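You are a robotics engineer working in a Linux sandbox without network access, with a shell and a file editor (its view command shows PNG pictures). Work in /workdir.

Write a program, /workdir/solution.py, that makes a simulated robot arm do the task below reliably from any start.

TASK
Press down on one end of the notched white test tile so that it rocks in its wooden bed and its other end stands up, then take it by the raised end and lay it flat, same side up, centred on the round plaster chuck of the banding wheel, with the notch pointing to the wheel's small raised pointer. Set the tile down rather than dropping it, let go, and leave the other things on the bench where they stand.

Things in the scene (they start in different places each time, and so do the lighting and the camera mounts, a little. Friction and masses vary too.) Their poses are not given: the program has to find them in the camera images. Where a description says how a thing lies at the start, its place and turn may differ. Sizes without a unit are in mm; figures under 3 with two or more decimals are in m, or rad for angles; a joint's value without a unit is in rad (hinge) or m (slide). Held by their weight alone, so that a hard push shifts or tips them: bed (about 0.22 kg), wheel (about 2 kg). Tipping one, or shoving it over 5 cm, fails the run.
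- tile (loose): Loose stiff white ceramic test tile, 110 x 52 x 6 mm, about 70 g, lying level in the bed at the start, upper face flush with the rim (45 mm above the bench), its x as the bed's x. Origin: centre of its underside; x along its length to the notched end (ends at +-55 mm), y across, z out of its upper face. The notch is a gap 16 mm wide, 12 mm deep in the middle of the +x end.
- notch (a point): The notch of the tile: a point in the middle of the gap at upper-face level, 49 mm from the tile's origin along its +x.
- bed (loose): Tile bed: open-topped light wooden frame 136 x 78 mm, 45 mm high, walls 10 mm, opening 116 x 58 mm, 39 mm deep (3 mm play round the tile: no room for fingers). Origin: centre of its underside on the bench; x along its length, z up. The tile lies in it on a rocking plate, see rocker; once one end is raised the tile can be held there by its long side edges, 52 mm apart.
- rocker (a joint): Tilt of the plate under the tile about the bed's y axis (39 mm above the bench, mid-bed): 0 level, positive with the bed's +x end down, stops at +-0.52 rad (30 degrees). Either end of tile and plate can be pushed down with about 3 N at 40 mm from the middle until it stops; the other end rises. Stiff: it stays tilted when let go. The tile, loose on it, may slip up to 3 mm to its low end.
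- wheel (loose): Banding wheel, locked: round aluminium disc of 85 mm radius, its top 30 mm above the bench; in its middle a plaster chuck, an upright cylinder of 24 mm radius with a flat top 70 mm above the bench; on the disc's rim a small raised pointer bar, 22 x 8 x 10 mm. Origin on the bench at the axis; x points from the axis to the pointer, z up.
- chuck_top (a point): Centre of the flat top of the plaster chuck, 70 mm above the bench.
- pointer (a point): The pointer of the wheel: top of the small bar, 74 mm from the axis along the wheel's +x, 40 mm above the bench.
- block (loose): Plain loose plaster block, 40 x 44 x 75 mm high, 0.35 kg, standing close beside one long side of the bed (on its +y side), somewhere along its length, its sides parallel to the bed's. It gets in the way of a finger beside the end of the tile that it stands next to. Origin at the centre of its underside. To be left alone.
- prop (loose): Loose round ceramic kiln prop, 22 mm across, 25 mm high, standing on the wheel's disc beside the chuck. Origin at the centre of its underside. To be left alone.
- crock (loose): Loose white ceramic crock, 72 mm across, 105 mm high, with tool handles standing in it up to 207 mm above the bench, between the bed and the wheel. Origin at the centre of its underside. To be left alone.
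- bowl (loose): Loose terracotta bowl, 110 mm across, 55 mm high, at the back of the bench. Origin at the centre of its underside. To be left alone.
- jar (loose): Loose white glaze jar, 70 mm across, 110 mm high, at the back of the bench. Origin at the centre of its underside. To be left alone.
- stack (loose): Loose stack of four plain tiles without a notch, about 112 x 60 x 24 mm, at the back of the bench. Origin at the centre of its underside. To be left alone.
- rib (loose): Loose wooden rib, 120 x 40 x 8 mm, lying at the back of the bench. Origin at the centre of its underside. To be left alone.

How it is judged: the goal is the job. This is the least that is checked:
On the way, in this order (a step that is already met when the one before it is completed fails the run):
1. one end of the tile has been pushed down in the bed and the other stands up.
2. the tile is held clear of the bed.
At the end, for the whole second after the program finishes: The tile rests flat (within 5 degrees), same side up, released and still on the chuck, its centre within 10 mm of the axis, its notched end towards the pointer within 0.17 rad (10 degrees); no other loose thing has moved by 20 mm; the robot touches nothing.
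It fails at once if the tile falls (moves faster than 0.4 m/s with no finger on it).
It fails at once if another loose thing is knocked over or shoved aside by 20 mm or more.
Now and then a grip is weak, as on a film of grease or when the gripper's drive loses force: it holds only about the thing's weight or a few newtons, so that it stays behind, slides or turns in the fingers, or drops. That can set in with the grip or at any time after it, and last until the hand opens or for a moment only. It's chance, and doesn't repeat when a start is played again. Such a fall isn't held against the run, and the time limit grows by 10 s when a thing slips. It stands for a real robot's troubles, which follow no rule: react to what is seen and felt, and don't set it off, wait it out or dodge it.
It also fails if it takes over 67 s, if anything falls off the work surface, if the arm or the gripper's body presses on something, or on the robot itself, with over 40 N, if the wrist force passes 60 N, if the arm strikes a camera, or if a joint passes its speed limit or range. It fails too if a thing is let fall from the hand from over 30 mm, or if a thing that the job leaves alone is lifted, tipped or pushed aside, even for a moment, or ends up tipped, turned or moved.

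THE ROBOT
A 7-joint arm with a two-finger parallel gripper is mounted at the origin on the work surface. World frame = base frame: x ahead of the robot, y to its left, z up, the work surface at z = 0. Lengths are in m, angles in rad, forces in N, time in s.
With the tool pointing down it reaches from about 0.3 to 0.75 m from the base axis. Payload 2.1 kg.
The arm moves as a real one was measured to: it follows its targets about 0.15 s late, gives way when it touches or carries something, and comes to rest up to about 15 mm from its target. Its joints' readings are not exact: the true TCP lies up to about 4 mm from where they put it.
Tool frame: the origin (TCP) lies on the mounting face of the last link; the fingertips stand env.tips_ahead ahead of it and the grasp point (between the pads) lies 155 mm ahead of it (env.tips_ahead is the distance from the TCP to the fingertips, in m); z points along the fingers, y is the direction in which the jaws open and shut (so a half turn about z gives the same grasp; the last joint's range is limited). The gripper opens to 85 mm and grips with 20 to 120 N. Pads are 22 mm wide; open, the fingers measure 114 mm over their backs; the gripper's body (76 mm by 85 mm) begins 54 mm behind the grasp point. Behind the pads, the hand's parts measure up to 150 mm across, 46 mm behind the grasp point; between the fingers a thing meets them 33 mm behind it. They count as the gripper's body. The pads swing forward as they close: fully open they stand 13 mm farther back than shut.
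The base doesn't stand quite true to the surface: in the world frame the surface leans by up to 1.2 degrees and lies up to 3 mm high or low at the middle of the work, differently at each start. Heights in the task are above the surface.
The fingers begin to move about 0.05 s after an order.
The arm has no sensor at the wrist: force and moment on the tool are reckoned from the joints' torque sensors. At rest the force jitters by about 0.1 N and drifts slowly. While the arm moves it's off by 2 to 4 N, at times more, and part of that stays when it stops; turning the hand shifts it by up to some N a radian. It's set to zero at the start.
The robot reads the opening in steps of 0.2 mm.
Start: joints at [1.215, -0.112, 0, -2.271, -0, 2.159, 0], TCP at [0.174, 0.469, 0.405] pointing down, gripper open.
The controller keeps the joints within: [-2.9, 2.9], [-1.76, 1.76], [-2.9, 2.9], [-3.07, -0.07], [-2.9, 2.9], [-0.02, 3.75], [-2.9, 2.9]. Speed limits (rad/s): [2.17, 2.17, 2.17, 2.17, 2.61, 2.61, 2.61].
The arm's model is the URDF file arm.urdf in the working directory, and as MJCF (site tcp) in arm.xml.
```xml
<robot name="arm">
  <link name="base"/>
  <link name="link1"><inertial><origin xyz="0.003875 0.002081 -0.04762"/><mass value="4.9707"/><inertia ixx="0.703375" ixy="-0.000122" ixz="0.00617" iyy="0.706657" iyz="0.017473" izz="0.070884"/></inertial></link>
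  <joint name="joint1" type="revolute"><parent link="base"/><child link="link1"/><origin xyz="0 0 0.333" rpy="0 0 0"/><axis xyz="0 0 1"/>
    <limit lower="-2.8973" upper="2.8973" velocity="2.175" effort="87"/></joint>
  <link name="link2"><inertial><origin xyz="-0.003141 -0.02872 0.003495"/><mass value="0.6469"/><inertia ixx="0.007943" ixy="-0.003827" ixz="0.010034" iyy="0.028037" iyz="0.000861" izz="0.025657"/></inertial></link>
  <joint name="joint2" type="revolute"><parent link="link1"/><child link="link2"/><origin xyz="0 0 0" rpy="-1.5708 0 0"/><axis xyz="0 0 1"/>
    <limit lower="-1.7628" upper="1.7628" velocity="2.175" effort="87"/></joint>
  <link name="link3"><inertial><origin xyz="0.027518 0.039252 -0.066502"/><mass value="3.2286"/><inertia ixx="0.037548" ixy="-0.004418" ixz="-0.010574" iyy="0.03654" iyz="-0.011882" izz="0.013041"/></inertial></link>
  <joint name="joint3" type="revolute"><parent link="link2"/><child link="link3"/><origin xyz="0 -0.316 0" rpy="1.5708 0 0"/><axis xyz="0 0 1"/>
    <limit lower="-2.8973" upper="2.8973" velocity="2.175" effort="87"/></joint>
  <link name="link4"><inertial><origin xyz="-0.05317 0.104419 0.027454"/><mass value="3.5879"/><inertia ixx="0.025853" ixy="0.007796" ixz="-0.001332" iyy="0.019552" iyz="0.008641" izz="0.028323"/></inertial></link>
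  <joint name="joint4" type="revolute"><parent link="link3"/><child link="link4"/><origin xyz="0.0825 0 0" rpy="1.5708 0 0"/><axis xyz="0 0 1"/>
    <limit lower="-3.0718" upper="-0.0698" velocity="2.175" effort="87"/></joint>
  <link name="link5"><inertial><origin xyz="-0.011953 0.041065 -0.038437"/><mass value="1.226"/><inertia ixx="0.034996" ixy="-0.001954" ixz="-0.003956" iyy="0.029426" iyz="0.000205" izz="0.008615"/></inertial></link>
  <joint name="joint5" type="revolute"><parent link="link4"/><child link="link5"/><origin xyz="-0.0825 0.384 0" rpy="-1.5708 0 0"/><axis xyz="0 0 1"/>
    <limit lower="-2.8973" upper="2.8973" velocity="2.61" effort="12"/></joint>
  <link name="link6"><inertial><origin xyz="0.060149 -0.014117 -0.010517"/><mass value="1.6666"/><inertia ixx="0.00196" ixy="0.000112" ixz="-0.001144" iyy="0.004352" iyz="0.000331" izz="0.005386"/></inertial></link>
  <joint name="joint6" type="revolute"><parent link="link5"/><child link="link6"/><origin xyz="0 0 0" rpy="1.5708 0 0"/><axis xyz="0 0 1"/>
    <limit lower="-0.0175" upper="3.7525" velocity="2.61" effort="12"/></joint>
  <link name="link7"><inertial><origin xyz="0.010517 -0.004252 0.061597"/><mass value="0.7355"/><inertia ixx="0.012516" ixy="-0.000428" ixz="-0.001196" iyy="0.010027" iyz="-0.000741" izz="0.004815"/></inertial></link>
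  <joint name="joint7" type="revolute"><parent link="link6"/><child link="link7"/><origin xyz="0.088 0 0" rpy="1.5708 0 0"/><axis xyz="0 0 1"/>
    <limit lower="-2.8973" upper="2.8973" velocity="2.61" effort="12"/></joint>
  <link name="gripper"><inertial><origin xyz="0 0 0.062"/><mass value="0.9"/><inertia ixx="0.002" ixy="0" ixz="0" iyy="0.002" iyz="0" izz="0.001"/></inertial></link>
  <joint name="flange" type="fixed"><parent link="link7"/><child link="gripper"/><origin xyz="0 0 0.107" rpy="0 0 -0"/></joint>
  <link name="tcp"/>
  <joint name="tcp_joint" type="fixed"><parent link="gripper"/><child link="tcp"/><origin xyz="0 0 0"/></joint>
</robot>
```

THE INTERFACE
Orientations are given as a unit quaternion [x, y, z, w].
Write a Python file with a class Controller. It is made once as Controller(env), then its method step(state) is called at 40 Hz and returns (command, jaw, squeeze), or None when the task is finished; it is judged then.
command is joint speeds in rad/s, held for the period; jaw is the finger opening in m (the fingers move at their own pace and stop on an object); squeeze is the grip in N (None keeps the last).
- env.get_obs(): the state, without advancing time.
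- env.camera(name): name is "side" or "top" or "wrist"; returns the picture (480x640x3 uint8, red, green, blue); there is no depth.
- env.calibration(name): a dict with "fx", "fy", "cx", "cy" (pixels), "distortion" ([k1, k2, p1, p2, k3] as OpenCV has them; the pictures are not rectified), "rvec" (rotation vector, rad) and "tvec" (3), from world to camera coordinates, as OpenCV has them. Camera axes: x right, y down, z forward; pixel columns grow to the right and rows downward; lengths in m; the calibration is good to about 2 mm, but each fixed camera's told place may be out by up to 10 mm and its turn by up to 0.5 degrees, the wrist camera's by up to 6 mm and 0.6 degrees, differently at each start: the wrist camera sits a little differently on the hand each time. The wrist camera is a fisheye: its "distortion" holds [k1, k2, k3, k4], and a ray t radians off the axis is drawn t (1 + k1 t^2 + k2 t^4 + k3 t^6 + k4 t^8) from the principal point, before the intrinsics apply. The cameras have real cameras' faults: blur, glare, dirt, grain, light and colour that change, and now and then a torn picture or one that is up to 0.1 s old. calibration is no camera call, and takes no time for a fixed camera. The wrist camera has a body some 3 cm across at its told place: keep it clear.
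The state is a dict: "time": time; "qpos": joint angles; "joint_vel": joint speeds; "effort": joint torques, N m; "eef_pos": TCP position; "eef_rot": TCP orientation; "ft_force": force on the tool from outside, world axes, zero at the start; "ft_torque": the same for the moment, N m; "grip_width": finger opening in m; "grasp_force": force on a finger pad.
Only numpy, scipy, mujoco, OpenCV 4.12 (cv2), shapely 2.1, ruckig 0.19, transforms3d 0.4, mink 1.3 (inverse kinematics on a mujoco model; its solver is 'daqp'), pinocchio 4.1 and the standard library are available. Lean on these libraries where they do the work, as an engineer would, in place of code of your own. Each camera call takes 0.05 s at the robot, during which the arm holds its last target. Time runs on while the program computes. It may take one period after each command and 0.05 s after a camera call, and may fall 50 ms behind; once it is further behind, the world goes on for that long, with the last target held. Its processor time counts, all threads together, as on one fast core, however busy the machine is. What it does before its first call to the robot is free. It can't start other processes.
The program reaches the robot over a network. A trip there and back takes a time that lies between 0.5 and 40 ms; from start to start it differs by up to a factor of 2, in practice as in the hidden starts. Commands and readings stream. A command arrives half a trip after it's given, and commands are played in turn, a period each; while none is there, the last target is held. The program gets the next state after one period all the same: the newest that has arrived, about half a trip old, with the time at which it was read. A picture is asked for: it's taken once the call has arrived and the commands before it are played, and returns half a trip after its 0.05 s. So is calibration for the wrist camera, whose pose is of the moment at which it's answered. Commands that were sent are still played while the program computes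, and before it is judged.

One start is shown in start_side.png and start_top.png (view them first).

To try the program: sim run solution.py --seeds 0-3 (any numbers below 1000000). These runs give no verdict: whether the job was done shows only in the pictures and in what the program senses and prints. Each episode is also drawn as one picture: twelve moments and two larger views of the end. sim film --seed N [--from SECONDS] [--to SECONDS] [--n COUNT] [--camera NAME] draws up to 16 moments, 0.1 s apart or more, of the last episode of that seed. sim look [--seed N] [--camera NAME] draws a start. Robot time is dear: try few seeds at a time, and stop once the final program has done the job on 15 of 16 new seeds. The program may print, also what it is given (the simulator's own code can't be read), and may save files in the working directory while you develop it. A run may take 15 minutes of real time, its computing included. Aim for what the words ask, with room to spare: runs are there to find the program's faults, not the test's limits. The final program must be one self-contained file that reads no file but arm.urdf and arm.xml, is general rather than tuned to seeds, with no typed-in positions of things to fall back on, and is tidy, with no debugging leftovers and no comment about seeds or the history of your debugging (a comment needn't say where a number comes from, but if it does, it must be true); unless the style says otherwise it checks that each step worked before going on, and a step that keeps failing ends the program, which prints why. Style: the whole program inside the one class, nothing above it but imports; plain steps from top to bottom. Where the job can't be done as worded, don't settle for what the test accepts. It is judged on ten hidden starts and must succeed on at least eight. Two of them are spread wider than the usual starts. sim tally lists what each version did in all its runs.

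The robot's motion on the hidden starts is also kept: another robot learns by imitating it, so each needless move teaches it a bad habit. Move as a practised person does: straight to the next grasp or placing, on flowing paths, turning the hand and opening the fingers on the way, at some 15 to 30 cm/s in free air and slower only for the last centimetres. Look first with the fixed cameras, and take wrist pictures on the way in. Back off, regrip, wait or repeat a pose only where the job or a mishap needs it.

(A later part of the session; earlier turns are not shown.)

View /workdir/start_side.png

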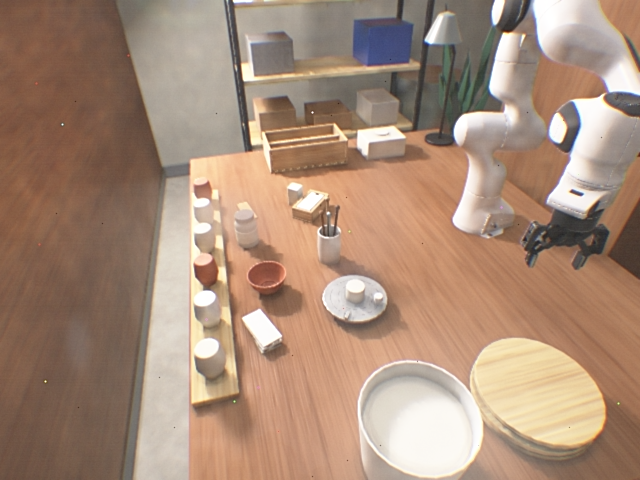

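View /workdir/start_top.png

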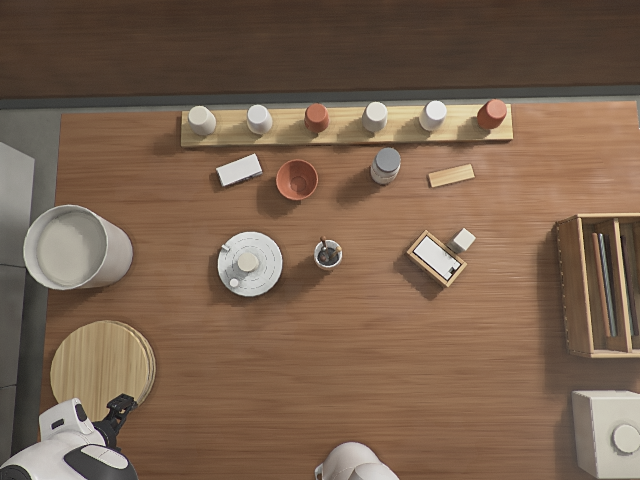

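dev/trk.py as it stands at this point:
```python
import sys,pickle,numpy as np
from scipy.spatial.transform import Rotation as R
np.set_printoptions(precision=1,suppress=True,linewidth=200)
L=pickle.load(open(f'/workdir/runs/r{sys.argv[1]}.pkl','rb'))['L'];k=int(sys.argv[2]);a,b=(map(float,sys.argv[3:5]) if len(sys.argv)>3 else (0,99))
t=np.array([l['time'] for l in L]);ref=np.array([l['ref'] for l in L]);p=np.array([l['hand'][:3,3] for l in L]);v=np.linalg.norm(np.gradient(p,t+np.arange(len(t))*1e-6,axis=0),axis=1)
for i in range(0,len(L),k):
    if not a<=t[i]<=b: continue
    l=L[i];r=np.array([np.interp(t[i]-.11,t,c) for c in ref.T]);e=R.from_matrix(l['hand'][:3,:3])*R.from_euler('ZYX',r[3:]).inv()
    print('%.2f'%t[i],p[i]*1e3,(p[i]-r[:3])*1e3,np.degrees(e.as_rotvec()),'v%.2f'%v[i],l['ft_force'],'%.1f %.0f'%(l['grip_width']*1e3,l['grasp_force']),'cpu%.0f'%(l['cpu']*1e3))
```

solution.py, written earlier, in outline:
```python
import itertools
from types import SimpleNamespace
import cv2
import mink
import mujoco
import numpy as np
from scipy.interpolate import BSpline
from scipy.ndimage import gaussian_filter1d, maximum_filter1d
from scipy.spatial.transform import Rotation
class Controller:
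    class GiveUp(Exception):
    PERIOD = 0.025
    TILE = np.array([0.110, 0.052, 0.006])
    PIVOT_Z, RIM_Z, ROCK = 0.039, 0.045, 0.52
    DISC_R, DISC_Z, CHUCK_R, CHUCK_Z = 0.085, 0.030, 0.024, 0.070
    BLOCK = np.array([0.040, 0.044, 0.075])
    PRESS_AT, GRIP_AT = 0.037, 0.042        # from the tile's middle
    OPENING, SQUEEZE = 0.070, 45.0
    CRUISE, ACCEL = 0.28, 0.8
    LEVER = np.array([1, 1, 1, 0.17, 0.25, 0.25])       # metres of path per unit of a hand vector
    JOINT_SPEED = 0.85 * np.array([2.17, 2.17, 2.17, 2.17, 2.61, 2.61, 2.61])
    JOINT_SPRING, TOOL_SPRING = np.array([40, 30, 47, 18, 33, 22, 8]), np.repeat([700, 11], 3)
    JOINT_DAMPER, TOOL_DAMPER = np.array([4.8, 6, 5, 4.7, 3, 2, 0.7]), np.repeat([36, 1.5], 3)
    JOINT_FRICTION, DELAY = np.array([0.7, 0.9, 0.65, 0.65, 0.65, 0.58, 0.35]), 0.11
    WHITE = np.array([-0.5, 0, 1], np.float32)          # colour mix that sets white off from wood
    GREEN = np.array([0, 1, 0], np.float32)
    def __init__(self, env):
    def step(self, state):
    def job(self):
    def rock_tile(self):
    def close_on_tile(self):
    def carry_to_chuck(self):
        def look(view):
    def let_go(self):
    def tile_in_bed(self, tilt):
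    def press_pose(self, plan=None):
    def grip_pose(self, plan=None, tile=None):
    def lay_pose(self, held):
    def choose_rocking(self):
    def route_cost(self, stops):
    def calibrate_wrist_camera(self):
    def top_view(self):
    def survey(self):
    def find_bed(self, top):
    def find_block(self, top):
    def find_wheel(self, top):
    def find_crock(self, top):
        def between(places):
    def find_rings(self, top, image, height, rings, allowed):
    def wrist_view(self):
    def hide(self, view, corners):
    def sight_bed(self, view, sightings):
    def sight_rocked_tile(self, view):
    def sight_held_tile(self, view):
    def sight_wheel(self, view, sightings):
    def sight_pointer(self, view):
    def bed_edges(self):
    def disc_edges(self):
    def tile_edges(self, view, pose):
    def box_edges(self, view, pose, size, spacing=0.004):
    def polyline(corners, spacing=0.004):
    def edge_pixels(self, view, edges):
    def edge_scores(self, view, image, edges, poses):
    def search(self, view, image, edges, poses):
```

```bash
cd /workdir; cat > dev/timing.py <<'E'
import sys;sys.path[:0]=['/workdir','/workdir/dev']
import numpy as np,pickle,off,mink
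from solution import Controller
np.set_printoptions(precision=1,suppress=True)
for k in range(2):
    d=pickle.load(open(f'data/e{k}.pkl','rb'));P=d['pics']
    class E(off.Env):
        def calibration(s,n):return d['cal'][n]
        def camera(s,n):return s.im if n=='wrist' else P[0]['im']
        def get_obs(s):return s.o
    e=E(k);e.im=P[2]['im'];e.o=d['cal']['obs'];c=Controller(e);c.calibrate_wrist_camera();c.survey();bed,wh=c.bed.copy(),c.wheel.copy()
    for i,p in enumerate(P[3:]):
        e.im=p['im'];e.o=p['obs'];v=c.wrist_view();q,qd=e.o['qpos'],e.o['joint_vel']
        if i<9: T0,ed,im,sp=bed,c.bed_edges(),c.channel(v.image,c.GREEN),[.01,.01,.01,.05,0,0]
        else: T0,ed,im,sp=wh,c.disc_edges(),c.channel(v.image,c.WHITE),[.01,.01,.01,0,0,0]
        T,s=c.fit(v,im,ed,c.search(v,im,ed,[c.frame(*x)@T0 for x in c.grid(.03,.002)]),sp,(8,5,3))
        H=c.hand();vel=((H@np.linalg.inv(v.hand)@T)-T)[:3,3]/.05
        print(k,i,T[:3,3]*1e3,'v',vel*1e3,round(s,2),'h %.0f'%(H[2,3]*1e3),'%.1f'%np.degrees(c.vector(T)[3]))
E
python dev/timing.py; python dev/trk.py 3 3 2 14; python dev/trk.py 2 2 3.5 8.5
```

```text
0 0 [512.9 299.2  10.4] v [ 187.6 -160.7    3. ] 0.96 h 235 185.7
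0 1 [515.  297.7   8.8] v [148.2 -76.2  -5.3] 0.98 h 235 185.5
0 2 [513.5 299.    9.3] v [-28.7 -10.  -51. ] 0.94 h 228 185.7
0 3 [512.6 298.7   8.3] v [ -15.6   -8.7 -156.1] 0.96 h 199 185.8
0 4 [512.6 299.8   9. ] v [  -8.4   -5.4 -162.5] 0.85 h 157 185.9
0 5 [512.  300.7   8.5] v [  -1.9   -3.6 -122.4] 0.85 h 117 186.0
0 6 [511.7 301.1   7.6] v [0.6 1.4 0.8] 0.82 h 95 186.1
0 7 [512.5 301.4   7. ] v [-98.5  -1.7   0. ] 0.86 h 88 186.0
0 8 [498.8 299.8   8.3] v [ 0.  -0.4  0.9] 0.68 h 92 186.0
0 9 [ 585.  -306.5    6.1] v [  25.6 -350.3   17.2] 0.77 h 255 82.0
0 10 [ 586.2 -305.5    0.7] v [  72.8 -284.9   -5.1] 0.73 h 255 82.0
0 11 [ 586.7 -304.5   -1.4] v [-16.3  23.5 -52.1] 0.98 h 247 82.0
0 12 [ 585.9 -304.2   -0.9] v [ -12.5    7.4 -170.4] 0.98 h 216 82.0
0 13 [ 586.8 -303.3   -1.4] v [  -8.1    3.9 -174.4] 0.98 h 171 82.0
0 14 [ 587.1 -302.4   -1.4] v [  -5.3    2.5 -132.3] 0.98 h 127 82.0
0 15 [ 587.2 -301.6   -2.4] v [ 0.5 -1.   1.7] 0.98 h 105 82.0
1 0 [ 499.5 -181.9    4.9] v [ -99.7 -496.4   25.5] 0.71 h 235 -197.8
1 1 [ 499.2 -181.4    5.2] v [  92.8 -310.8  -12.7] 0.97 h 239 -198.6
1 2 [ 499.8 -180.7    2.9] v [-22.   21.7 -42.6] 1.0 h 228 -199.2
1 3 [ 497.7 -180.2   -0.3] v [ -23.6    7.1 -151.7] 0.99 h 201 -199.1
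1 4 [ 499.7 -179.8    3.1] v [  -9.5   -0.5 -163.3] 0.99 h 158 -199.1
1 5 [ 499.9 -179.2   -1.5] v [  -8.1   -1.2 -122.6] 0.94 h 117 -199.0
1 6 [ 499.8 -178.6    2.9] v [-0.6 -0.4  0.4] 0.98 h 95 -199.0
1 7 [ 499.7 -178.5    2.6] v [-91.8  30.2  -2. ] 0.93 h 88 -199.1
1 8 [ 500.1 -178.9    3.1] v [ 0.8 -0.5  0.6] 0.82 h 93 -199.2
1 9 [603.7 306.4  -6.9] v [ 58.4 290.    2.5] 0.95 h 255 -32.0
1 10 [602.4 305.1  -3.7] v [ 38.6 215.5  -8.7] 0.97 h 255 -32.0
1 11 [602.6 303.7  -2.8] v [-21.8 -20.6 -55.2] 0.98 h 248 -32.0
1 12 [601.8 303.8  -1.8] v [ -18.5   -7.7 -165.8] 0.99 h 218 -32.0
1 13 [601.6 305.   -2.9] v [  -7.5   -5.8 -177.8] 0.98 h 169 -32.0
1 14 [601.3 305.7  -1.4] v [  -7.5   -2.3 -130.6] 0.99 h 129 -32.0
1 15 [600.9 306.3  -1.9] v [ 1.7 -1.   0.5] 1.0 h 104 -32.0
2.02 [442.7 358.8 206.8] [ 1.3  0.3 -0.1] [ 0.  -0.3  0. ] v0.26 [ 3.5 -0.5 -2.1] 0.0 0 cpu0
2.10 [460.7 351.7 204.9] [ 1.7  0.4 -0.2] [ 0.1 -0.5  0.1] v0.26 [ 2.6 -2.  -2.1] 0.0 0 cpu0
2.17 [478.3 344.3 203. ] [ 1.8  0.2 -0.2] [ 0.  -0.5  0.1] v0.26 [ 3.4 -1.6 -2.1] 0.0 0 cpu0
2.33 [513.5 329.1 199. ] [ 2.6 -0.1  0.4] [-0.1 -0.5 -0.1] v0.27 [ 2.7 -2.6 -0.3] 0.0 0 cpu0
2.40 [530.2 321.6 195.1] [ 4.7  1.8 -0.7] [-0.2 -0.4  0. ] v0.22 [ 4.9 -3.3 -1.6] 0.0 0 cpu0
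2.48 [541.5 313.5 188.8] [ 4.2  1.  -1. ] [-0.2 -0.1 -0. ] v0.19 [ 5.5 -4.2 -0.4] 0.0 0 cpu1
2.62 [551.3 302.9 170.8] [ 2.4 -2.   0.2] [-0.3  0.3 -0.3] v0.15 [ 5.5 -4.7 -0.4] 0.0 0 cpu0
2.69 [553.6 302.4 159.8] [ 2.5 -0.6  2.8] [-0.2  0.3 -0.4] v0.17 [ 5.9 -4.9  1.3] 0.0 0 cpu0
2.84 [549.9 304.3 125.9] [-1.2  2.1 -0. ] [ 0.   0.1 -0.1] v0.24 [ 3.6 -4.3 -1. ] 0.0 0 cpu1
2.92 [548.6 304.  110.6] [-2.1  1.9 -2.3] [ 0.1  0.1 -0.1] v0.16 [ 4.3 -4.  -2.5] 0.0 0 cpu0
2.99 [548.9 303.7 100.9] [-1.5  1.5 -1.2] [ 0.1 -0.  -0.2] v0.11 [ 4.6 -3.3 -1.4] 0.0 0 cpu0
3.07 [549.4 303.1  94. ] [-0.8  1.   0.9] [ 0.1 -0.1 -0.3] v0.08 [ 6.3 -3.5 -1.3] 0.0 0 cpu1
3.14 [549.5 302.6  88.1] [-0.6  0.5  2.3] [ 0.1 -0.1 -0.4] v0.08 [ 5.7 -4.7 -1.3] 0.0 0 cpu0
3.22 [549.3 302.4  82.5] [-0.7  0.2  2.8] [ 0.1 -0.  -0.4] v0.07 [ 5.4 -4.2 -0.7] 0.0 0 cpu0
3.29 [549.2 302.3  77.1] [-0.8  0.1  2.5] [ 0.1  0.  -0.4] v0.07 [ 4.8 -4.2 -0.4] 0.0 0 cpu0
3.37 [549.2 302.3  72.1] [-0.8  0.1  1.7] [ 0.1  0.  -0.4] v0.06 [ 4.3 -5.  -0.4] 0.0 0 cpu1
3.44 [549.1 302.3  67.6] [-0.8  0.1  0.9] [ 0.   0.1 -0.4] v0.06 [ 3.8 -4.3 -0.6] 0.0 0 cpu0
3.52 [549.1 302.3  63.6] [-0.8  0.1  0.3] [ 0.   0.1 -0.5] v0.05 [ 3.1 -3.5 -0.2] 0.0 0 cpu1
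3.59 [549.2 302.3  59.8] [-0.8  0.1 -0.1] [ 0.   0.1 -0.5] v0.05 [ 3.3 -3.  -0.5] 0.0 0 cpu0
3.67 [549.2 302.3  56.3] [-0.7  0.1 -0.3] [ 0.   0.1 -0.5] v0.05 [ 3.4 -3.8 -0.9] 0.0 0 cpu0
3.74 [549.5 302.4  53.5] [-0.5  0.2  0.3] [ 0.1  0.  -0.5] v0.02 [ 2.8 -4.6  2.8] 0.0 2 cpu0
3.82 [549.7 302.5  52.3] [-0.3  0.3  2.4] [ 0.1 -0.  -0.5] v0.01 [ 3.3 -4.4  3.2] 0.0 2 cpu0
3.89 [549.9 302.6  51. ] [-0.   0.4  4.6] [ 0.1 -0.1 -0.5] v0.02 [ 3.2 -4.4  3.7] 0.0 2 cpu0
3.97 [550.1 302.7  48.9] [0.2 0.5 5.9] [ 0.1 -0.1 -0.4] v0.04 [ 3.1 -4.1  4. ] -0.0 2 cpu0
4.04 [550.4 302.9  45.7] [0.5 0.7 6. ] [ 0.2 -0.2 -0.4] v0.05 [ 3.7 -3.2  4.5] -0.0 2 cpu0
4.12 [550.9 303.1  41.8] [0.9 0.9 5.2] [ 0.2 -0.3 -0.4] v0.05 [ 4.8 -3.5  3.9] -0.0 2 cpu0
4.19 [551.2 303.2  38. ] [1.3 1.1 3.6] [ 0.3 -0.4 -0.3] v0.04 [ 4.9 -2.8  3. ] -0.0 2 cpu0
4.27 [552.8 303.7  36.7] [2.9 1.5 3.4] [ 0.4 -0.7 -0.3] v0.01 [ 6.7 -3.1  5.2] -0.0 3 cpu2
4.34 [553.1 303.6  36.6] [3.2 1.4 3.5] [ 0.4 -0.7 -0.2] v0.00 [ 6.4 -2.6  3.8] -0.0 2 cpu0
4.42 [553.1 303.6  36.6] [3.2 1.4 3.4] [ 0.4 -0.7 -0.2] v0.00 [ 6.2 -2.7  3.7] -0.0 3 cpu2
4.49 [553.2 303.6  36.7] [3.2 1.4 2. ] [ 0.4 -0.7 -0.2] v0.00 [ 6.1 -2.8  3. ] -0.0 2 cpu0
4.57 [552.4 303.2  37.5] [ 2.4  1.  -1.9] [ 0.3 -0.5 -0.1] v0.04 [ 5.  -3.3 -1.7] 0.0 0 cpu0
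4.64 [550.4 302.1  41.2] [ 0.5 -0.1 -7.3] [ 0.1 -0.1 -0.1] v0.09 [ 3.4 -4.  -3.3] 0.0 0 cpu0
4.72 [549.5 301.6  51.1] [ -0.5  -0.6 -10.4] [-0.   0.2 -0.1] v0.17 [ 3.8 -3.5 -2.2] 0.0 0 cpu0
4.79 [549.3 301.6  66.3] [-0.5 -0.6 -9.3] [-0.1  0.2 -0.1] v0.21 [ 3.1 -3.9 -1.7] 0.5 0 cpu0
4.87 [548.9 301.5  81.6] [ 0.5 -0.5 -5.7] [-0.1  0.1  0.2] v0.18 [ 4.  -4.6 -0.1] 10.8 0 cpu0
4.94 [545.5 300.8  92.8] [ 1.  -0.8 -3.5] [-0.3  0.   0.6] v0.14 [ 4.1 -3.  -0.8] 22.1 0 cpu2
5.02 [537.7 299.8 100.5] [ 0.8 -1.  -3. ] [-0.4  0.   0.9] v0.16 [ 3.7 -3.5 -1.2] 33.3 0 cpu1
5.09 [525.7 298.3 105.7] [ 0.2 -1.3 -2.9] [-0.4  0.1  1. ] v0.19 [ 4.3 -4.  -0.5] 44.4 0 cpu0
5.17 [511.2 296.7 108.9] [-0.7 -1.6 -2.4] [-0.4  0.2  1. ] v0.20 [ 2.7 -5.2  0.1] 55.6 0 cpu0
5.31 [487.6 294.2 109.2] [-3.  -2.3 -1.2] [-0.2  0.5  0.9] v0.14 [ 4.  -4.1 -3.2] 69.9 0 cpu0
5.38 [479.6 293.4 108.4] [-3.9 -3.1  1.3] [-0.   0.3  0.8] v0.07 [ 2.7 -3.6 -0.9] 69.9 0 cpu0
5.46 [477.1 294.4 105.1] [-3.  -2.4  3.1] [0.1 0.1 0.7] v0.07 [ 3.6 -4.3 -1.1] 69.9 0 cpu0
5.60 [477.9 296.1  90.5] [-1.9 -1.3  1.7] [0.  0.2 0.4] v0.13 [ 3.3 -3.8 -2. ] 69.9 0 cpu0
5.67 [478.9 296.5  81.1] [-1.2 -0.9 -0.7] [-0.   0.2  0.4] v0.12 [ 4.  -3.9 -2.5] 69.9 0 cpu0
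5.75 [479.8 296.8  73.7] [-0.5 -0.6 -2.3] [-0.   0.1  0.3] v0.08 [ 4.3 -4.5 -2.9] 69.9 0 cpu0
5.83 [480.4 297.   69.1] [ 0.  -0.4 -2.3] [-0.   0.1  0.2] v0.05 [ 3.6 -3.8 -3.1] 69.9 0 cpu0
5.90 [480.8 297.1  66.2] [ 0.4 -0.3 -1.3] [-0.   0.   0.2] v0.03 [ 4.  -4.1 -2.5] 69.9 0 cpu0
5.97 [481.1 297.1  64.1] [ 0.6 -0.2 -0.1] [-0.  -0.   0.2] v0.03 [ 4.1 -4.2 -2.2] 69.9 0 cpu0
6.05 [481.3 297.1  62.1] [ 0.8 -0.2  0.9] [-0.1 -0.   0.2] v0.03 [ 3.8 -3.8 -2.3] 69.9 0 cpu0
6.12 [481.3 297.1  59.7] [ 0.9 -0.3  1.1] [-0.1 -0.   0.2] v0.03 [ 4.1 -3.4 -3.2] 69.9 0 cpu0
6.20 [481.3 296.9  57.8] [ 0.8 -0.4  0.5] [-0.1 -0.   0.1] v0.02 [ 4.6 -3.5 -3.3] 69.9 0 cpu0
6.28 [481.1 296.9  57.4] [ 0.6 -0.5  0.4] [-0.1  0.   0.1] v0.00 [ 4.3 -3.8 -3. ] 69.9 0 cpu0
6.35 [481.1 296.9  57.4] [ 0.6 -0.5  0.4] [-0.1  0.   0.1] v0.00 [ 4.4 -3.7 -3.1] 69.9 0 cpu2
6.42 [481.1 296.9  57.4] [ 0.6 -0.5  0.4] [-0.1  0.   0.1] v0.00 [ 4.3 -3.8 -3.5] 63.0 0 cpu1
6.50 [481.  297.   57.4] [ 0.5 -0.3  0.4] [-0.1  0.   0.2] v0.00 [ 4.4 -3.5 -2.1] 52.0 1 cpu0
6.58 [481.1 297.2  57.7] [ 0.7 -0.2  0.7] [-0.1 -0.   0.2] v0.00 [ 4.3 -3.7 -2.5] 50.6 46 cpu2
6.65 [481.1 297.2  57.7] [ 0.7 -0.2  0.6] [-0.1 -0.   0.2] v0.00 [ 4.1 -3.8 -2.4] 50.6 46 cpu0
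6.72 [481.1 297.2  57.7] [ 0.6 -0.2  0.6] [-0.1 -0.   0.1] v0.00 [ 4.4 -3.7 -2.3] 50.6 46 cpu0
6.80 [481.1 297.2  57.7] [ 0.6 -0.1  0.6] [-0.1 -0.   0.1] v0.00 [ 4.2 -3.6 -2.2] 50.6 46 cpu10
6.88 [481.1 297.3  57.7] [ 0.6 -0.1  0.6] [-0.1 -0.   0.1] v0.00 [ 4.1 -3.7 -2.3] 50.6 47 cpu1
6.95 [481.1 297.3  57.7] [ 0.6 -0.1  0.4] [-0.1 -0.   0.1] v0.00 [ 4.1 -3.5 -2. ] 50.6 47 cpu0
7.03 [481.2 297.3  57.9] [ 0.7 -0.  -0.8] [-0.1 -0.   0.1] v0.01 [ 4.2 -3.6 -3.6] 50.6 47 cpu2
7.10 [481.7 297.6  59.9] [ 1.3  0.2 -3.5] [-0.1 -0.1  0.1] v0.05 [ 3.5 -3.  -5.1] 50.6 47 cpu1
7.17 [481.7 297.6  66.6] [ 1.2  0.3 -6. ] [-0.  -0.2  0.1] v0.13 [ 3.7 -2.9 -5.4] 50.6 47 cpu1
7.33 [481.5 298.1  98.4] [ 1.   0.8 -4.2] [ 0.2 -0.1  0.1] v0.28 [ 4.  -4.9 -5.8] 50.6 47 cpu0
7.40 [481.6 298.6 119.5] [1.  1.4 0.9] [ 0.3 -0.2  0.1] v0.25 [ 4.7 -4.4 -1.6] 50.6 47 cpu0
7.47 [481.2 298.  135.5] [-0.1  1.8  4. ] [ 0.4 -0.2  0.2] v0.17 [ 4.6 -4.  -2. ] 50.6 47 cpu0
7.55 [482.8 294.9 145.1] [-1.1  2.   3.2] [ 0.3 -0.2  0.2] v0.13 [ 4.  -1.8 -2.3] 50.6 47 cpu2
7.62 [487.6 287.8 151.4] [-1.4  1.8  0.4] [ 0.2 -0.2  0.3] v0.17 [ 4.  -1.5 -3.9] 50.6 47 cpu0
7.77 [504.9 263.2 161.5] [-1.2 -0.1 -2.5] [-0.   0.2  0.2] v0.28 [ 4.8 -3.  -3.2] 50.6 47 cpu12
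7.84 [517.  246.3 165.9] [-0.  -2.5 -1.6] [-0.   0.2 -0.1] v0.27 [ 5.9 -6.3 -1.5] 50.6 47 cpu0
7.92 [527.3 231.6 168.9] [-0.8 -2.7 -1.2] [0.1 0.4 0.1] v0.23 [ 4.9 -4.6 -2.1] 50.6 47 cpu1
7.99 [538.3 218.6 170.3] [-0.9 -0.8 -1.1] [ 0.3  0.4 -0.1] v0.22 [ 4.1 -6.1 -2.2] 50.6 47 cpu0
8.07 [548.7 205.3 171. ] [-0.9  1.  -1.3] [ 0.4  0.3 -0.2] v0.23 [ 4.5 -5.2 -2.1] 50.6 47 cpu0
8.14 [558.9 190.8 172. ] [-0.6  2.  -1.2] [ 0.4  0.3 -0.2] v0.24 [ 4.2 -5.  -2. ] 50.6 47 cpu0
8.22 [568.7 175.  173.5] [ 0.1  2.1 -0.6] [ 0.4  0.2 -0.2] v0.25 [ 3.6 -6.2 -1.6] 50.6 47 cpu0
8.29 [577.6 158.2 175.1] [0.8 1.5 0.1] [ 0.3  0.2 -0.3] v0.26 [ 3.3 -7.3 -0.8] 50.6 47 cpu0
8.37 [585.5 140.8 176.5] [1.1 0.7 0.6] [ 0.3  0.1 -0.3] v0.25 [ 4.2 -8.2 -1.6] 50.6 47 cpu0
8.44 [592.3 123.2 177.5] [ 1.  -0.1  0.7] [ 0.2  0.1 -0.3] v0.25 [ 3.3 -7.6 -1.4] 50.6 47 cpu0
8.52 [598.3 105.7 178.3] [ 0.7 -0.7  0.6] [ 0.2  0.1 -0.3] v0.25 [ 4.2 -8.3 -1.7] 50.6 47 cpu2
8.59 [603.7  88.3 179. ] [ 0.5 -0.9  0.4] [ 0.1  0.1 -0.3] v0.24 [ 3.6 -8.  -2.4] 50.6 47 cpu0
8.67 [608.5  70.9 179.8] [ 0.2 -0.9  0.2] [ 0.1  0.1 -0.2] v0.24 [ 2.5 -8.4 -2. ] 50.6 47 cpu0
8.74 [612.8  53.5 180.6] [ 0.  -0.8  0.1] [ 0.1  0.1 -0.2] v0.24 [ 3.4 -8.3 -1.8] 50.6 47 cpu1
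8.82 [616.7  36.  181.4] [-0.1 -0.7  0. ] [ 0.   0.1 -0.2] v0.24 [ 2.6 -8.  -1.8] 50.6 47 cpu1
8.89 [620.3  18.4 182.3] [-0.  -0.6  0. ] [ 0.   0.1 -0.1] v0.24 [ 2.7 -8.4 -1.5] 50.6 47 cpu0
8.97 [623.2   0.7 183.2] [ 0.  -0.4  0. ] [-0.   0.1 -0.1] v0.24 [  1.9 -10.7  -1. ] 50.6 47 cpu0
9.04 [625.4 -17.1 184.1] [-0.2 -0.3 -0. ] [-0.   0.1 -0.1] v0.24 [  1.5 -10.7  -1.6] 50.6 47 cpu0
9.12 [626.8 -35.1 184.9] [-0.5 -0.3 -0.1] [-0.   0.1 -0.1] v0.24 [  1.6 -10.9  -1.1] 50.6 47 cpu2
9.19 [627.5 -53.1 185.8] [-1.  -0.2 -0.1] [-0.   0.1 -0.1] v0.24 [  2.  -11.4  -0. ] 50.6 47 cpu2
9.27 [627.5 -71.1 186.8] [-1.4 -0.1  0. ] [ 0.   0.1 -0. ] v0.24 [  1.3 -10.    0.9] 50.6 47 cpu1
9.34 [626.9 -89.1 188.2] [-1.7  0.1  0.4] [ 0.  0. -0.] v0.24 [  2.9 -10.   -0.4] 50.6 47 cpu0
9.42 [ 625.5 -107.1  189.6] [-2.1  0.3  1. ] [ 0.  0. -0.] v0.24 [  0.8 -11.4  -1.6] 50.6 47 cpu0
9.49 [ 623.6 -125.1  191. ] [-2.1  0.4  1.5] [ 0. -0. -0.] v0.24 [  1.6 -11.3  -1.6] 50.6 47 cpu0
9.57 [ 621.2 -143.2  192. ] [-1.8  0.5  1.6] [ 0.  -0.1 -0. ] v0.24 [ -0.  -11.4  -0.4] 50.6 47 cpu1
9.64 [ 618.2 -161.2  192.6] [-1.3  0.6  1.4] [ 0.  -0.2 -0. ] v0.24 [  0.1 -12.4  -0. ] 50.6 47 cpu0
9.72 [ 614.7 -179.2  192.7] [-0.7  0.6  1.1] [ 0.  -0.3  0. ] v0.25 [ -0.4 -12.5  -0.5] 50.6 47 cpu2
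9.87 [ 607.1 -215.8  189.8] [0.7 0.  0.9] [-0.  -0.4 -0.3] v0.26 [ -0.6 -10.7   0.9] 50.6 47 cpu0
9.94 [ 603.4 -233.1  186. ] [3.4 1.2 1.2] [-0.  -0.4 -1.5] v0.21 [ -1.  -14.1   2. ] 50.6 47 cpu0
10.02 [ 597.9 -246.9  179.9] [2.9 1.7 1.2] [ 0.1  0.  -1.1] v0.22 [ -2.6 -13.1   1.3] 50.6 47 cpu1
10.16 [ 590.6 -264.1  161.7] [ 0.4 -2.3 -0.4] [ 0.   0.1 -0.5] v0.16 [ -0.9 -11.9   1.2] 50.6 47 cpu0
10.23 [ 589.  -266.   151.4] [ 0.  -1.5  0.6] [ 0.1  0.1 -0.4] v0.14 [ -1.1 -13.7   1.6] 50.6 47 cpu0
10.38 [ 589.2 -263.4  125.3] [0.9 2.1 0.3] [ 0.1 -0.1  0.2] v0.18 [ -1.5 -11.3   0.4] 50.6 47 cpu27
10.46 [ 588.8 -263.2  113.1] [ 0.6  2.2 -1.6] [ 0.1 -0.   0.3] v0.14 [ -1.1 -10.4  -1.7] 50.6 47 cpu0
10.53 [ 588.9 -263.8  104.8] [ 0.6  1.5 -0.7] [ 0.1 -0.1  0.3] v0.09 [ -1.4 -10.6  -1. ] 50.6 47 cpu0
10.61 [ 588.8 -264.7   98.9] [0.6 0.4 0.7] [ 0.1 -0.1  0.2] v0.07 [ -0.9 -11.1   0.5] 50.6 47 cpu1
10.68 [ 588.6 -265.3   93.9] [ 0.4 -0.3  1.7] [ 0.  -0.   0.2] v0.07 [ -0.5 -11.4   0.7] 50.6 47 cpu0
10.76 [ 588.5 -265.5   89.1] [ 0.2 -0.5  1.9] [-0.   0.   0.1] v0.06 [ -1.5 -11.4   1.2] 50.6 47 cpu0
10.83 [ 588.4 -265.3   84.6] [ 0.1 -0.4  1.5] [-0.   0.   0.1] v0.06 [ -1.3 -11.2   1.5] 50.6 47 cpu0
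10.91 [ 588.3 -265.1   80.6] [ 0.1 -0.2  0.8] [-0.   0.1  0.1] v0.05 [ -1.  -10.8   1.1] 50.6 47 cpu0
10.98 [ 588.3 -264.8   77.2] [0.1 0.1 0.2] [-0.   0.1  0. ] v0.04 [ -0.9 -10.9   0.3] 50.6 47 cpu2
11.06 [ 588.3 -264.7   74.5] [ 0.   0.2 -0.2] [-0.   0.1  0. ] v0.03 [ -1.  -11.3   0.3] 50.6 47 cpu0
11.13 [ 588.3 -264.6   72.3] [ 0.   0.2 -0.3] [-0.   0.1  0. ] v0.03 [ -1.5 -11.6   0. ] 50.6 47 cpu0
11.21 [ 588.3 -264.7   70.5] [ 0.   0.2 -0.2] [-0.   0.1  0. ] v0.02 [ -1.7 -11.4  -0.3] 50.6 47 cpu0
11.28 [ 588.3 -264.7   68.7] [ 0.   0.2 -0. ] [-0.   0.1  0. ] v0.02 [ -2.1 -11.7  -0.5] 50.6 47 cpu0
11.36 [ 588.3 -264.8   67. ] [0.  0.1 0.1] [-0.   0.1  0. ] v0.02 [ -2.6 -11.4  -0.6] 50.6 47 cpu1
11.43 [ 588.4 -264.9   65.6] [ 0.2 -0.   0.6] [-0.1  0.   0. ] v0.01 [ -3.5 -10.    6.2] 50.6 47 cpu1
11.51 [ 588.8 -265.2   65.7] [ 0.5 -0.3  2.5] [-0.2 -0.   0. ] v0.00 [ -2.  -11.4   0.6] 51.2 29 cpu0
11.58 [ 588.6 -265.2   65.2] [ 0.2 -0.2 -0.4] [-0.1 -0.1 -0. ] v0.00 [ -2.  -11.2  -0.3] 61.2 0 cpu0
11.66 [ 588.6 -265.2   65.2] [ 0.2 -0.3 -0.4] [-0.1 -0.1 -0. ] v0.00 [ -2.5 -11.2  -0.2] 71.9 0 cpu0
11.73 [ 588.6 -265.2   65.2] [ 0.2 -0.3 -0.4] [-0.1 -0.1 -0. ] v0.00 [ -2.  -11.2  -0.1] 75.0 0 cpu2
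11.81 [ 588.6 -265.2   65.2] [ 0.2 -0.3 -0.4] [-0.1 -0.1 -0. ] v0.00 [ -1.9 -11.2   0. ] 75.0 0 cpu1
11.88 [ 588.6 -265.2   65.2] [ 0.2 -0.3 -0.5] [-0.1 -0.1 -0. ] v0.00 [ -1.9 -11.3   0.1] 75.0 0 cpu0
11.96 [ 588.8 -265.2   65.6] [ 0.4 -0.3 -1.5] [-0.1 -0.1 -0. ] v0.02 [ -1.7 -11.3  -1.1] 75.0 0 cpu0
12.03 [ 589.8 -265.4   69.1] [ 1.4 -0.5 -2.8] [-0.2 -0.3 -0. ] v0.08 [ -1.6 -11.9  -2.2] 75.0 0 cpu0
12.11 [ 590.4 -265.6   77.7] [ 1.9 -0.7 -3.3] [-0.2 -0.4  0. ] v0.15 [ -1.1 -11.3  -1. ] 75.0 0 cpu0
12.18 [ 590.2 -265.7   91.9] [ 1.8 -0.8 -2.6] [-0.3 -0.4 -0. ] v0.22 [ -1.5 -11.2  -2.3] 75.0 0 cpu1
12.26 [ 589.8 -265.8  110.5] [ 1.3 -0.9 -0.3] [-0.3 -0.4 -0. ] v0.26 [ -2.5 -10.4   0.3] 75.0 0 cpu0
12.33 [ 589.3 -265.8  128.9] [ 0.8 -0.9  3.3] [-0.3 -0.3 -0. ] v0.22 [-1.8 -9.9  3.3] 75.0 0 cpu0
12.41 [ 588.4 -266.1  141.6] [ 0.  -1.2  5.3] [-0.2 -0.3 -0. ] v0.12 [ -2.6 -11.1   2.8] 75.0 0 cpu1
12.48 [ 587.7 -265.9  147.1] [-0.8 -1.   4.5] [-0.1 -0.3  0. ] v0.03 [ -1.1 -11.2   2.7] 75.0 0 cpu0
12.56 [ 587.3 -265.6  147.3] [-1.1 -0.7  2.2] [-0.1 -0.2  0. ] v0.01 [ -0.8 -11.1   1.1] 75.0 0 cpu0
3.51 [ 458.3 -155.3  174.8] [-0.7 -0.   2. ] [-0.1 -0.1 -0.4] v0.26 [-3.9  2.4  0.5] 0.0 0 cpu0
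3.56 [ 461.4 -164.5  168.1] [ 0.4 -4.3  2.3] [-0.1 -0.2 -0.6] v0.21 [-3.4  0.8 -0.9] 0.0 0 cpu0
3.61 [ 463.1 -170.3  161.1] [ 0.4 -5.9  2.7] [-0.1 -0.1 -0.7] v0.17 [-3.7  1.1  0.3] 0.0 0 cpu0
3.66 [ 464.2 -173.1  152.7] [ 0.9 -7.   3.3] [-0.1 -0.1 -0.6] v0.19 [-4.3  0.4  0.6] 0.0 0 cpu0
3.78 [ 464.3 -171.5  124.3] [ 0.5 -4.1 -0.4] [-0.1 -0.1 -0.3] v0.25 [-5.2  3.4 -1. ] 0.0 0 cpu1
3.83 [ 464.3 -170.5  112.4] [ 0.5 -2.9 -3.4] [-0.1 -0.1 -0.1] v0.22 [-6.   3.6 -3.5] 0.0 0 cpu0
3.88 [ 464.4 -170.   102.7] [ 0.5 -2.3 -4.6] [-0.1  0.  -0. ] v0.17 [-5.3  2.7 -0.7] 0.0 0 cpu1
3.93 [ 465.  -170.    95.3] [ 1.  -2.4 -4.8] [-0.1  0.  -0. ] v0.13 [-4.7  2.6 -0.3] 0.0 0 cpu1
3.98 [ 465.5 -170.2   89.8] [ 1.5 -2.6 -4.1] [-0.1  0.   0. ] v0.10 [-5.6  2.2  0. ] 0.0 0 cpu0
4.03 [ 465.8 -170.3   85.3] [ 1.7 -2.7 -3. ] [-0.1  0.   0. ] v0.08 [-6.   2.4 -0.3] 0.0 0 cpu0
4.08 [ 465.8 -170.3   81.5] [ 1.6 -2.7 -2. ] [-0.1  0.   0. ] v0.07 [-5.6  2.9 -0.9] 0.0 0 cpu2
4.13 [ 465.5 -170.2   77.9] [ 1.3 -2.6 -1.2] [-0.1  0.1  0. ] v0.07 [-5.3  2.1 -0.8] 0.0 0 cpu1
4.18 [ 465.  -170.1   74.6] [ 0.9 -2.5 -0.7] [-0.1  0.1  0. ] v0.06 [-5.2  2.3 -0.5] 0.0 0 cpu0
4.23 [ 464.6 -169.9   71.6] [ 0.4 -2.3 -0.4] [-0.1  0.1  0. ] v0.06 [-5.5  1.8 -0.9] 0.0 0 cpu0
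4.28 [ 464.2 -169.8   68.7] [ 0.1 -2.2 -0.3] [-0.   0.2  0. ] v0.06 [-6.   2.5 -0.7] 0.0 0 cpu1
4.33 [ 464.  -169.7   66.1] [-0.1 -2.1 -0.3] [-0.   0.2  0. ] v0.05 [-6.2  2.5 -0.6] 0.0 0 cpu0
4.38 [ 464.  -169.6   63.7] [-0.2 -2.  -0.3] [-0.   0.2  0.1] v0.05 [-6.6  2.8 -1.2] 0.0 0 cpu0
4.43 [ 464.  -169.5   61.4] [-0.2 -1.9 -0.3] [-0.   0.2  0.1] v0.05 [-6.5  2.  -1.2] 0.0 0 cpu1
4.48 [ 464.1 -169.4   59.1] [-0.1 -1.8 -0.3] [-0.   0.2  0.1] v0.05 [-6.3  1.5 -1. ] 0.0 0 cpu0
4.53 [ 464.1 -169.2   56.7] [-0.  -1.6 -0.4] [-0.   0.2  0.1] v0.05 [-6.3  1.6 -1.3] 0.0 0 cpu0
4.58 [ 464.2 -169.    54.4] [ 0.1 -1.5 -0.5] [-0.   0.2  0.1] v0.05 [-6.1  1.8 -0.9] 0.0 0 cpu0
4.63 [ 464.3 -168.9   52. ] [ 0.1 -1.3 -0.6] [-0.   0.2  0.1] v0.05 [-6.2  1.5 -0.6] 0.0 0 cpu0
4.68 [ 464.4 -168.8   49.9] [ 0.3 -1.2 -0.5] [-0.   0.2  0.2] v0.04 [-7.7  2.1  3.6] 0.0 2 cpu1
4.73 [ 464.6 -168.8   48.5] [ 0.4 -1.2  0.4] [-0.   0.1  0.2] v0.02 [-7.8  2.1  3.8] 0.0 2 cpu0
4.78 [ 464.7 -168.7   47.5] [ 0.5 -1.2  1.6] [-0.   0.1  0.2] v0.02 [-7.8  2.4  4.3] -0.0 2 cpu0
4.83 [ 464.6 -168.7   46.5] [ 0.5 -1.1  2.9] [-0.   0.1  0.2] v0.02 [-7.7  2.2  5.1] -0.0 3 cpu0
4.88 [ 464.6 -168.7   45.3] [ 0.4 -1.1  3.9] [-0.1  0.1  0.2] v0.03 [-7.5  1.7  5.3] -0.0 3 cpu1
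4.93 [ 464.5 -168.6   43.7] [ 0.3 -1.1  4.5] [-0.1  0.1  0.2] v0.04 [-7.7  1.6  5.4] -0.0 3 cpu0
4.98 [ 464.6 -168.6   41.7] [ 0.4 -1.1  4.8] [-0.1  0.   0.2] v0.04 [-7.4  0.6  5.5] -0.0 3 cpu0
5.03 [ 464.8 -168.7   39.5] [ 0.6 -1.1  4.8] [-0.1 -0.   0.2] v0.05 [-6.6  1.1  5.9] -0.0 3 cpu0
5.08 [ 464.9 -168.6   37.1] [ 0.7 -1.   4.2] [-0.1 -0.1  0.2] v0.05 [-7.1  1.9  5.4] -0.0 3 cpu0
5.13 [ 464.5 -168.2   34.6] [ 0.3 -0.6  3.2] [-0.1  0.   0.2] v0.04 [-8.3  2.8 10.4] -0.0 5 cpu1
5.18 [ 464.2 -167.9   33.9] [ 0.1 -0.4  3.5] [-0.1  0.1  0.2] v0.01 [-9.7  3.2 16. ] -0.0 8 cpu0
5.23 [ 464.4 -168.    34.2] [ 0.3 -0.4  4.3] [-0.1  0.   0.2] v0.00 [-7.6  2.8 10.1] -0.0 4 cpu0
5.28 [ 464.1 -167.8   34. ] [-0.1  0.2  0.1] [-0. -0.  0.] v0.00 [-8.5  3.1  9.5] -0.0 5 cpu0
5.33 [ 464.1 -167.7   34.1] [-0.1  0.3 -0.2] [-0. -0.  0.] v0.01 [-7.4  2.6  7.2] -0.0 3 cpu0
5.38 [ 464.2 -167.7   34.4] [-0.1  0.3 -1. ] [-0. -0.  0.] v0.01 [-6.1  2.   2.9] -0.0 1 cpu0
5.43 [ 464.2 -167.5   35.1] [-0.1  0.5 -3.1] [-0.  -0.1  0. ] v0.02 [-5.5  1.7  0.3] 0.0 0 cpu0
5.48 [ 464.4 -167.3   37.1] [ 0.2  0.7 -5.7] [-0.  -0.2  0.1] v0.06 [-5.6  2.1 -0.6] 0.0 0 cpu0
5.53 [ 464.6 -167.1   41.4] [ 0.4  0.9 -8. ] [-0.1 -0.2  0.1] v0.11 [-5.1  2.4 -1. ] 0.0 0 cpu1
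5.58 [ 464.9 -167.1   48.4] [ 0.7  0.9 -9.3] [-0.1 -0.2  0.1] v0.17 [-5.8  1.6 -0.9] 0.0 0 cpu1
5.63 [ 465.1 -167.1   57.8] [ 0.9  0.9 -9.3] [-0.1 -0.3  0.1] v0.21 [-6.2  1.4 -0.4] 0.0 0 cpu1
5.68 [ 465.2 -167.1   68.7] [ 0.8  0.9 -7.7] [-0.1 -0.3  0.1] v0.22 [-6.2  2.2  0.6] 0.0 0 cpu0
5.73 [ 465.6 -167.3   79.3] [ 0.6  1.  -5.2] [-0.1 -0.2  0.1] v0.20 [-6.1  1.9  2.2] 5.8 0 cpu0
5.78 [ 466.8 -167.7   88.2] [ 0.2  1.1 -3. ] [-0.1 -0.2  0.1] v0.16 [-5.7  0.7  1.9] 13.3 0 cpu1
5.83 [ 469.1 -168.5   95.1] [-0.3  1.2 -1.7] [-0.1 -0.2  0.1] v0.13 [-5.8  1.3  1.2] 20.7 0 cpu0
5.88 [ 472.  -169.6  100.3] [-1.7  1.6 -1.2] [0.  0.1 0.1] v0.12 [-7.   1.8  0.4] 28.3 0 cpu1
5.93 [ 476.8 -171.2  104.4] [-2.8  1.9 -0.9] [0.1 0.3 0.1] v0.15 [-7.1  2.6  0.7] 35.8 0 cpu0
5.98 [ 484.1 -173.7  107.7] [-3.   1.9 -0.3] [0.1 0.3 0.1] v0.18 [-8.7  1.7  0.6] 43.2 0 cpu0
6.03 [ 492.8 -176.7  110.1] [-2.8  1.7  0.5] [ 0.1  0.2 -0. ] v0.20 [-6.6  1.4  1.5] 50.6 0 cpu0
6.16 [ 514.8 -184.4  110.5] [-1.2  0.8  0.8] [-0.  -0.2 -0.2] v0.17 [-6.7  2.  -0.5] 68.7 0 cpu13
6.21 [ 522.6 -187.1  109.2] [ 0.5 -0.4  1.5] [-0.2 -0.7 -0.3] v0.15 [-7.   2.   0.1] 69.9 0 cpu0
6.26 [ 528.4 -189.1  107. ] [ 0.5 -1.1  1.7] [-0.3 -1.  -0.3] v0.11 [-6.9  2.6 -0.6] 69.9 0 cpu1
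6.31 [ 531.9 -190.   103.9] [-0.  -1.1  1.6] [-0.2 -0.8 -0.3] v0.09 [-7.   2.3 -0.2] 69.9 0 cpu0
6.36 [ 533.9 -190.2   99.9] [-0.3 -0.9  1.3] [-0.1 -0.6 -0.3] v0.09 [-7.5  2.5 -0.9] 69.9 0 cpu1
6.49 [ 535.4 -190.    87.2] [ 0.3 -1.2  1.6] [ 0.1 -0.1 -0.2] v0.11 [-5.5  1.6 -0.4] 69.9 0 cpu0
6.54 [ 535.5 -189.8   81.8] [ 1.5 -1.8  1.9] [ 0.2  0.1 -0.3] v0.10 [-5.6  2.5 -1.3] 69.9 0 cpu0
6.59 [ 535.6 -189.6   76.9] [ 2.6 -2.2  2.3] [ 0.3  0.2 -0.3] v0.10 [-3.9  1.7  0.3] 69.9 0 cpu1
6.64 [ 535.3 -189.2   72.2] [ 3.1 -2.3  1.9] [ 0.3  0.1 -0.3] v0.10 [-4.2  2.4 -0.3] 69.9 0 cpu0
6.69 [ 534.4 -188.3   67.4] [ 2.7 -1.8  0.9] [ 0.3  0.1 -0.3] v0.10 [-5.2  2.6  0.1] 69.9 0 cpu0
6.74 [ 533.1 -187.3   63. ] [ 1.9 -1.1 -0.3] [ 0.3  0.  -0.3] v0.09 [-5.6  2.2 -0.6] 69.9 0 cpu0
6.79 [ 532.  -186.4   59.2] [ 1.2 -0.4 -1.2] [ 0.3  0.  -0.3] v0.07 [-5.3  2.3 -0.8] 69.9 0 cpu0
6.84 [ 531.4 -185.8   56.3] [ 0.8  0.1 -1.6] [ 0.3  0.  -0.3] v0.05 [-5.6  3.  -0.9] 69.9 0 cpu1
6.89 [ 531.2 -185.4   54.1] [ 0.8  0.4 -1.6] [ 0.3 -0.  -0.3] v0.04 [-5.5  2.8 -0.6] 69.9 0 cpu0
6.94 [ 531.2 -185.2   52.3] [ 0.9  0.5 -1.3] [ 0.3 -0.1 -0.3] v0.03 [-4.5  3.  -0.3] 69.9 0 cpu0
6.99 [ 531.2 -185.2   50.7] [ 1.   0.5 -1. ] [ 0.3 -0.1 -0.3] v0.03 [-4.2  2.9 -0.1] 69.9 0 cpu1
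7.04 [ 531.1 -185.2   49.3] [ 1.   0.5 -1. ] [ 0.3 -0.1 -0.3] v0.02 [-4.3  2.5 -0.6] 69.9 0 cpu1
7.09 [ 531.  -185.1   48.4] [ 0.9  0.5 -1.1] [ 0.3 -0.1 -0.3] v0.01 [-4.4  2.2 -0.7] 69.9 0 cpu0
7.14 [ 531.  -185.1   48.2] [ 0.9  0.5 -1. ] [ 0.3 -0.1 -0.3] v0.00 [-4.8  2.1 -0.3] 69.9 0 cpu0
7.19 [ 531.  -185.1   48.2] [ 0.9  0.5 -1. ] [ 0.3 -0.1 -0.3] v0.00 [-5.   2.1 -0.5] 69.9 0 cpu0
7.24 [ 531.  -185.1   48.2] [ 0.9  0.5 -1. ] [ 0.3 -0.1 -0.3] v0.00 [-4.4  2.   0. ] 69.9 0 cpu0
7.29 [ 531.  -185.1   48.2] [ 0.9  0.5 -1. ] [ 0.3 -0.1 -0.3] v0.00 [-4.6  1.8 -0.2] 67.6 0 cpu0
7.34 [ 531.  -185.1   48.2] [ 0.9  0.5 -1. ] [ 0.3 -0.1 -0.3] v0.00 [-4.8  2.2 -0.6] 60.7 0 cpu0
7.39 [ 531.  -185.1   48.2] [ 0.9  0.5 -1. ] [ 0.3 -0.1 -0.2] v0.01 [-6.1 -0.1  4.1] 53.3 3 cpu1
7.44 [ 531.5 -185.4   49.2] [1.4 0.1 0. ] [ 0.2 -0.2 -0.2] v0.02 [-6.2  1.7 -0. ] 50.8 47 cpu1
7.49 [ 531.6 -185.4   49.3] [1.5 0.2 0.1] [ 0.2 -0.2 -0.2] v0.00 [-5.2  2.4 -1.4] 50.8 47 cpu1
7.54 [ 531.4 -185.3   49.2] [1.3 0.3 0. ] [ 0.2 -0.1 -0.1] v0.00 [-5.1  2.  -0.6] 50.8 47 cpu1
7.59 [ 531.4 -185.3   49.2] [1.3 0.3 0. ] [ 0.2 -0.1 -0.1] v0.00 [-5.4  2.  -0.6] 50.8 47 cpu0
7.64 [ 531.4 -185.2   49.2] [1.4 0.3 0. ] [ 0.2 -0.1 -0.1] v0.00 [-5.3  1.9 -0.5] 50.8 47 cpu1
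7.69 [ 531.4 -185.2   49.2] [1.4 0.3 0. ] [ 0.2 -0.1 -0. ] v0.00 [-5.4  2.  -0.7] 50.8 47 cpu11
7.74 [ 531.4 -185.2   49.2] [ 1.3  0.4 -0. ] [ 0.1 -0.1 -0. ] v0.00 [-5.2  1.9 -0.3] 50.8 47 cpu1
7.79 [ 531.4 -185.2   49.2] [ 1.3  0.4 -0. ] [ 0.1 -0.1 -0. ] v0.00 [-5.2  1.8 -0.5] 50.8 47 cpu0
7.84 [ 531.4 -185.2   49.2] [ 1.3  0.4 -0.2] [ 0.1 -0.1  0. ] v0.00 [-5.3  2.  -0.4] 50.8 47 cpu0
7.89 [ 531.4 -185.2   49.2] [ 1.4  0.4 -0.9] [ 0.1 -0.1  0. ] v0.01 [-5.2  1.8 -0.8] 50.8 47 cpu0
7.94 [ 531.5 -185.2   49.9] [ 1.4  0.4 -2.2] [ 0.1 -0.2  0.1] v0.02 [-5.   1.9 -1.6] 50.8 47 cpu0
7.99 [ 531.5 -185.2   51.9] [ 1.4  0.4 -3.8] [ 0.  -0.2  0.1] v0.06 [-4.5  1.7 -1.6] 50.8 47 cpu1
8.04 [ 531.3 -185.1   56. ] [ 1.3  0.5 -5.2] [ 0.  -0.3  0.1] v0.11 [-5.   1.2 -2.1] 50.8 47 cpu0
8.09 [ 531.4 -185.1   62.8] [ 1.3  0.5 -5.9] [-0.  -0.3  0.2] v0.16 [-5.2  1.9 -1.9] 50.8 47 cpu0
8.22 [ 531.5 -185.2   90.7] [ 1.5  0.4 -4. ] [-0.1 -0.3  0.3] v0.27 [-5.2  2.7 -3.6] 50.8 47 cpu0
8.27 [ 530.9 -185.   104.6] [ 0.9  0.5 -0.8] [-0.1 -0.3  0.3] v0.27 [-6.6  1.9 -0.5] 50.8 47 cpu1
8.32 [ 530.  -184.7  117.5] [-0.   0.6  2. ] [-0.1 -0.2  0.2] v0.24 [-6.   0.8 -0.5] 50.8 47 cpu1
8.37 [ 528.9 -184.3  127.8] [-0.9  0.1  4. ] [-0.1 -0.2 -0. ] v0.18 [-6.8  0.3  1.8] 50.8 47 cpu0
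8.42 [ 527.8 -183.3  135.2] [-1.6 -0.9  3.9] [-0.2 -0.2 -0.3] v0.13 [-6.4  1.1 -0.2] 50.8 47 cpu0
8.47 [ 526.7 -180.9  140.8] [-2.  -2.1  2.4] [-0.3 -0.1 -0.5] v0.13 [-6.8  0.5 -0.7] 50.8 47 cpu0
```

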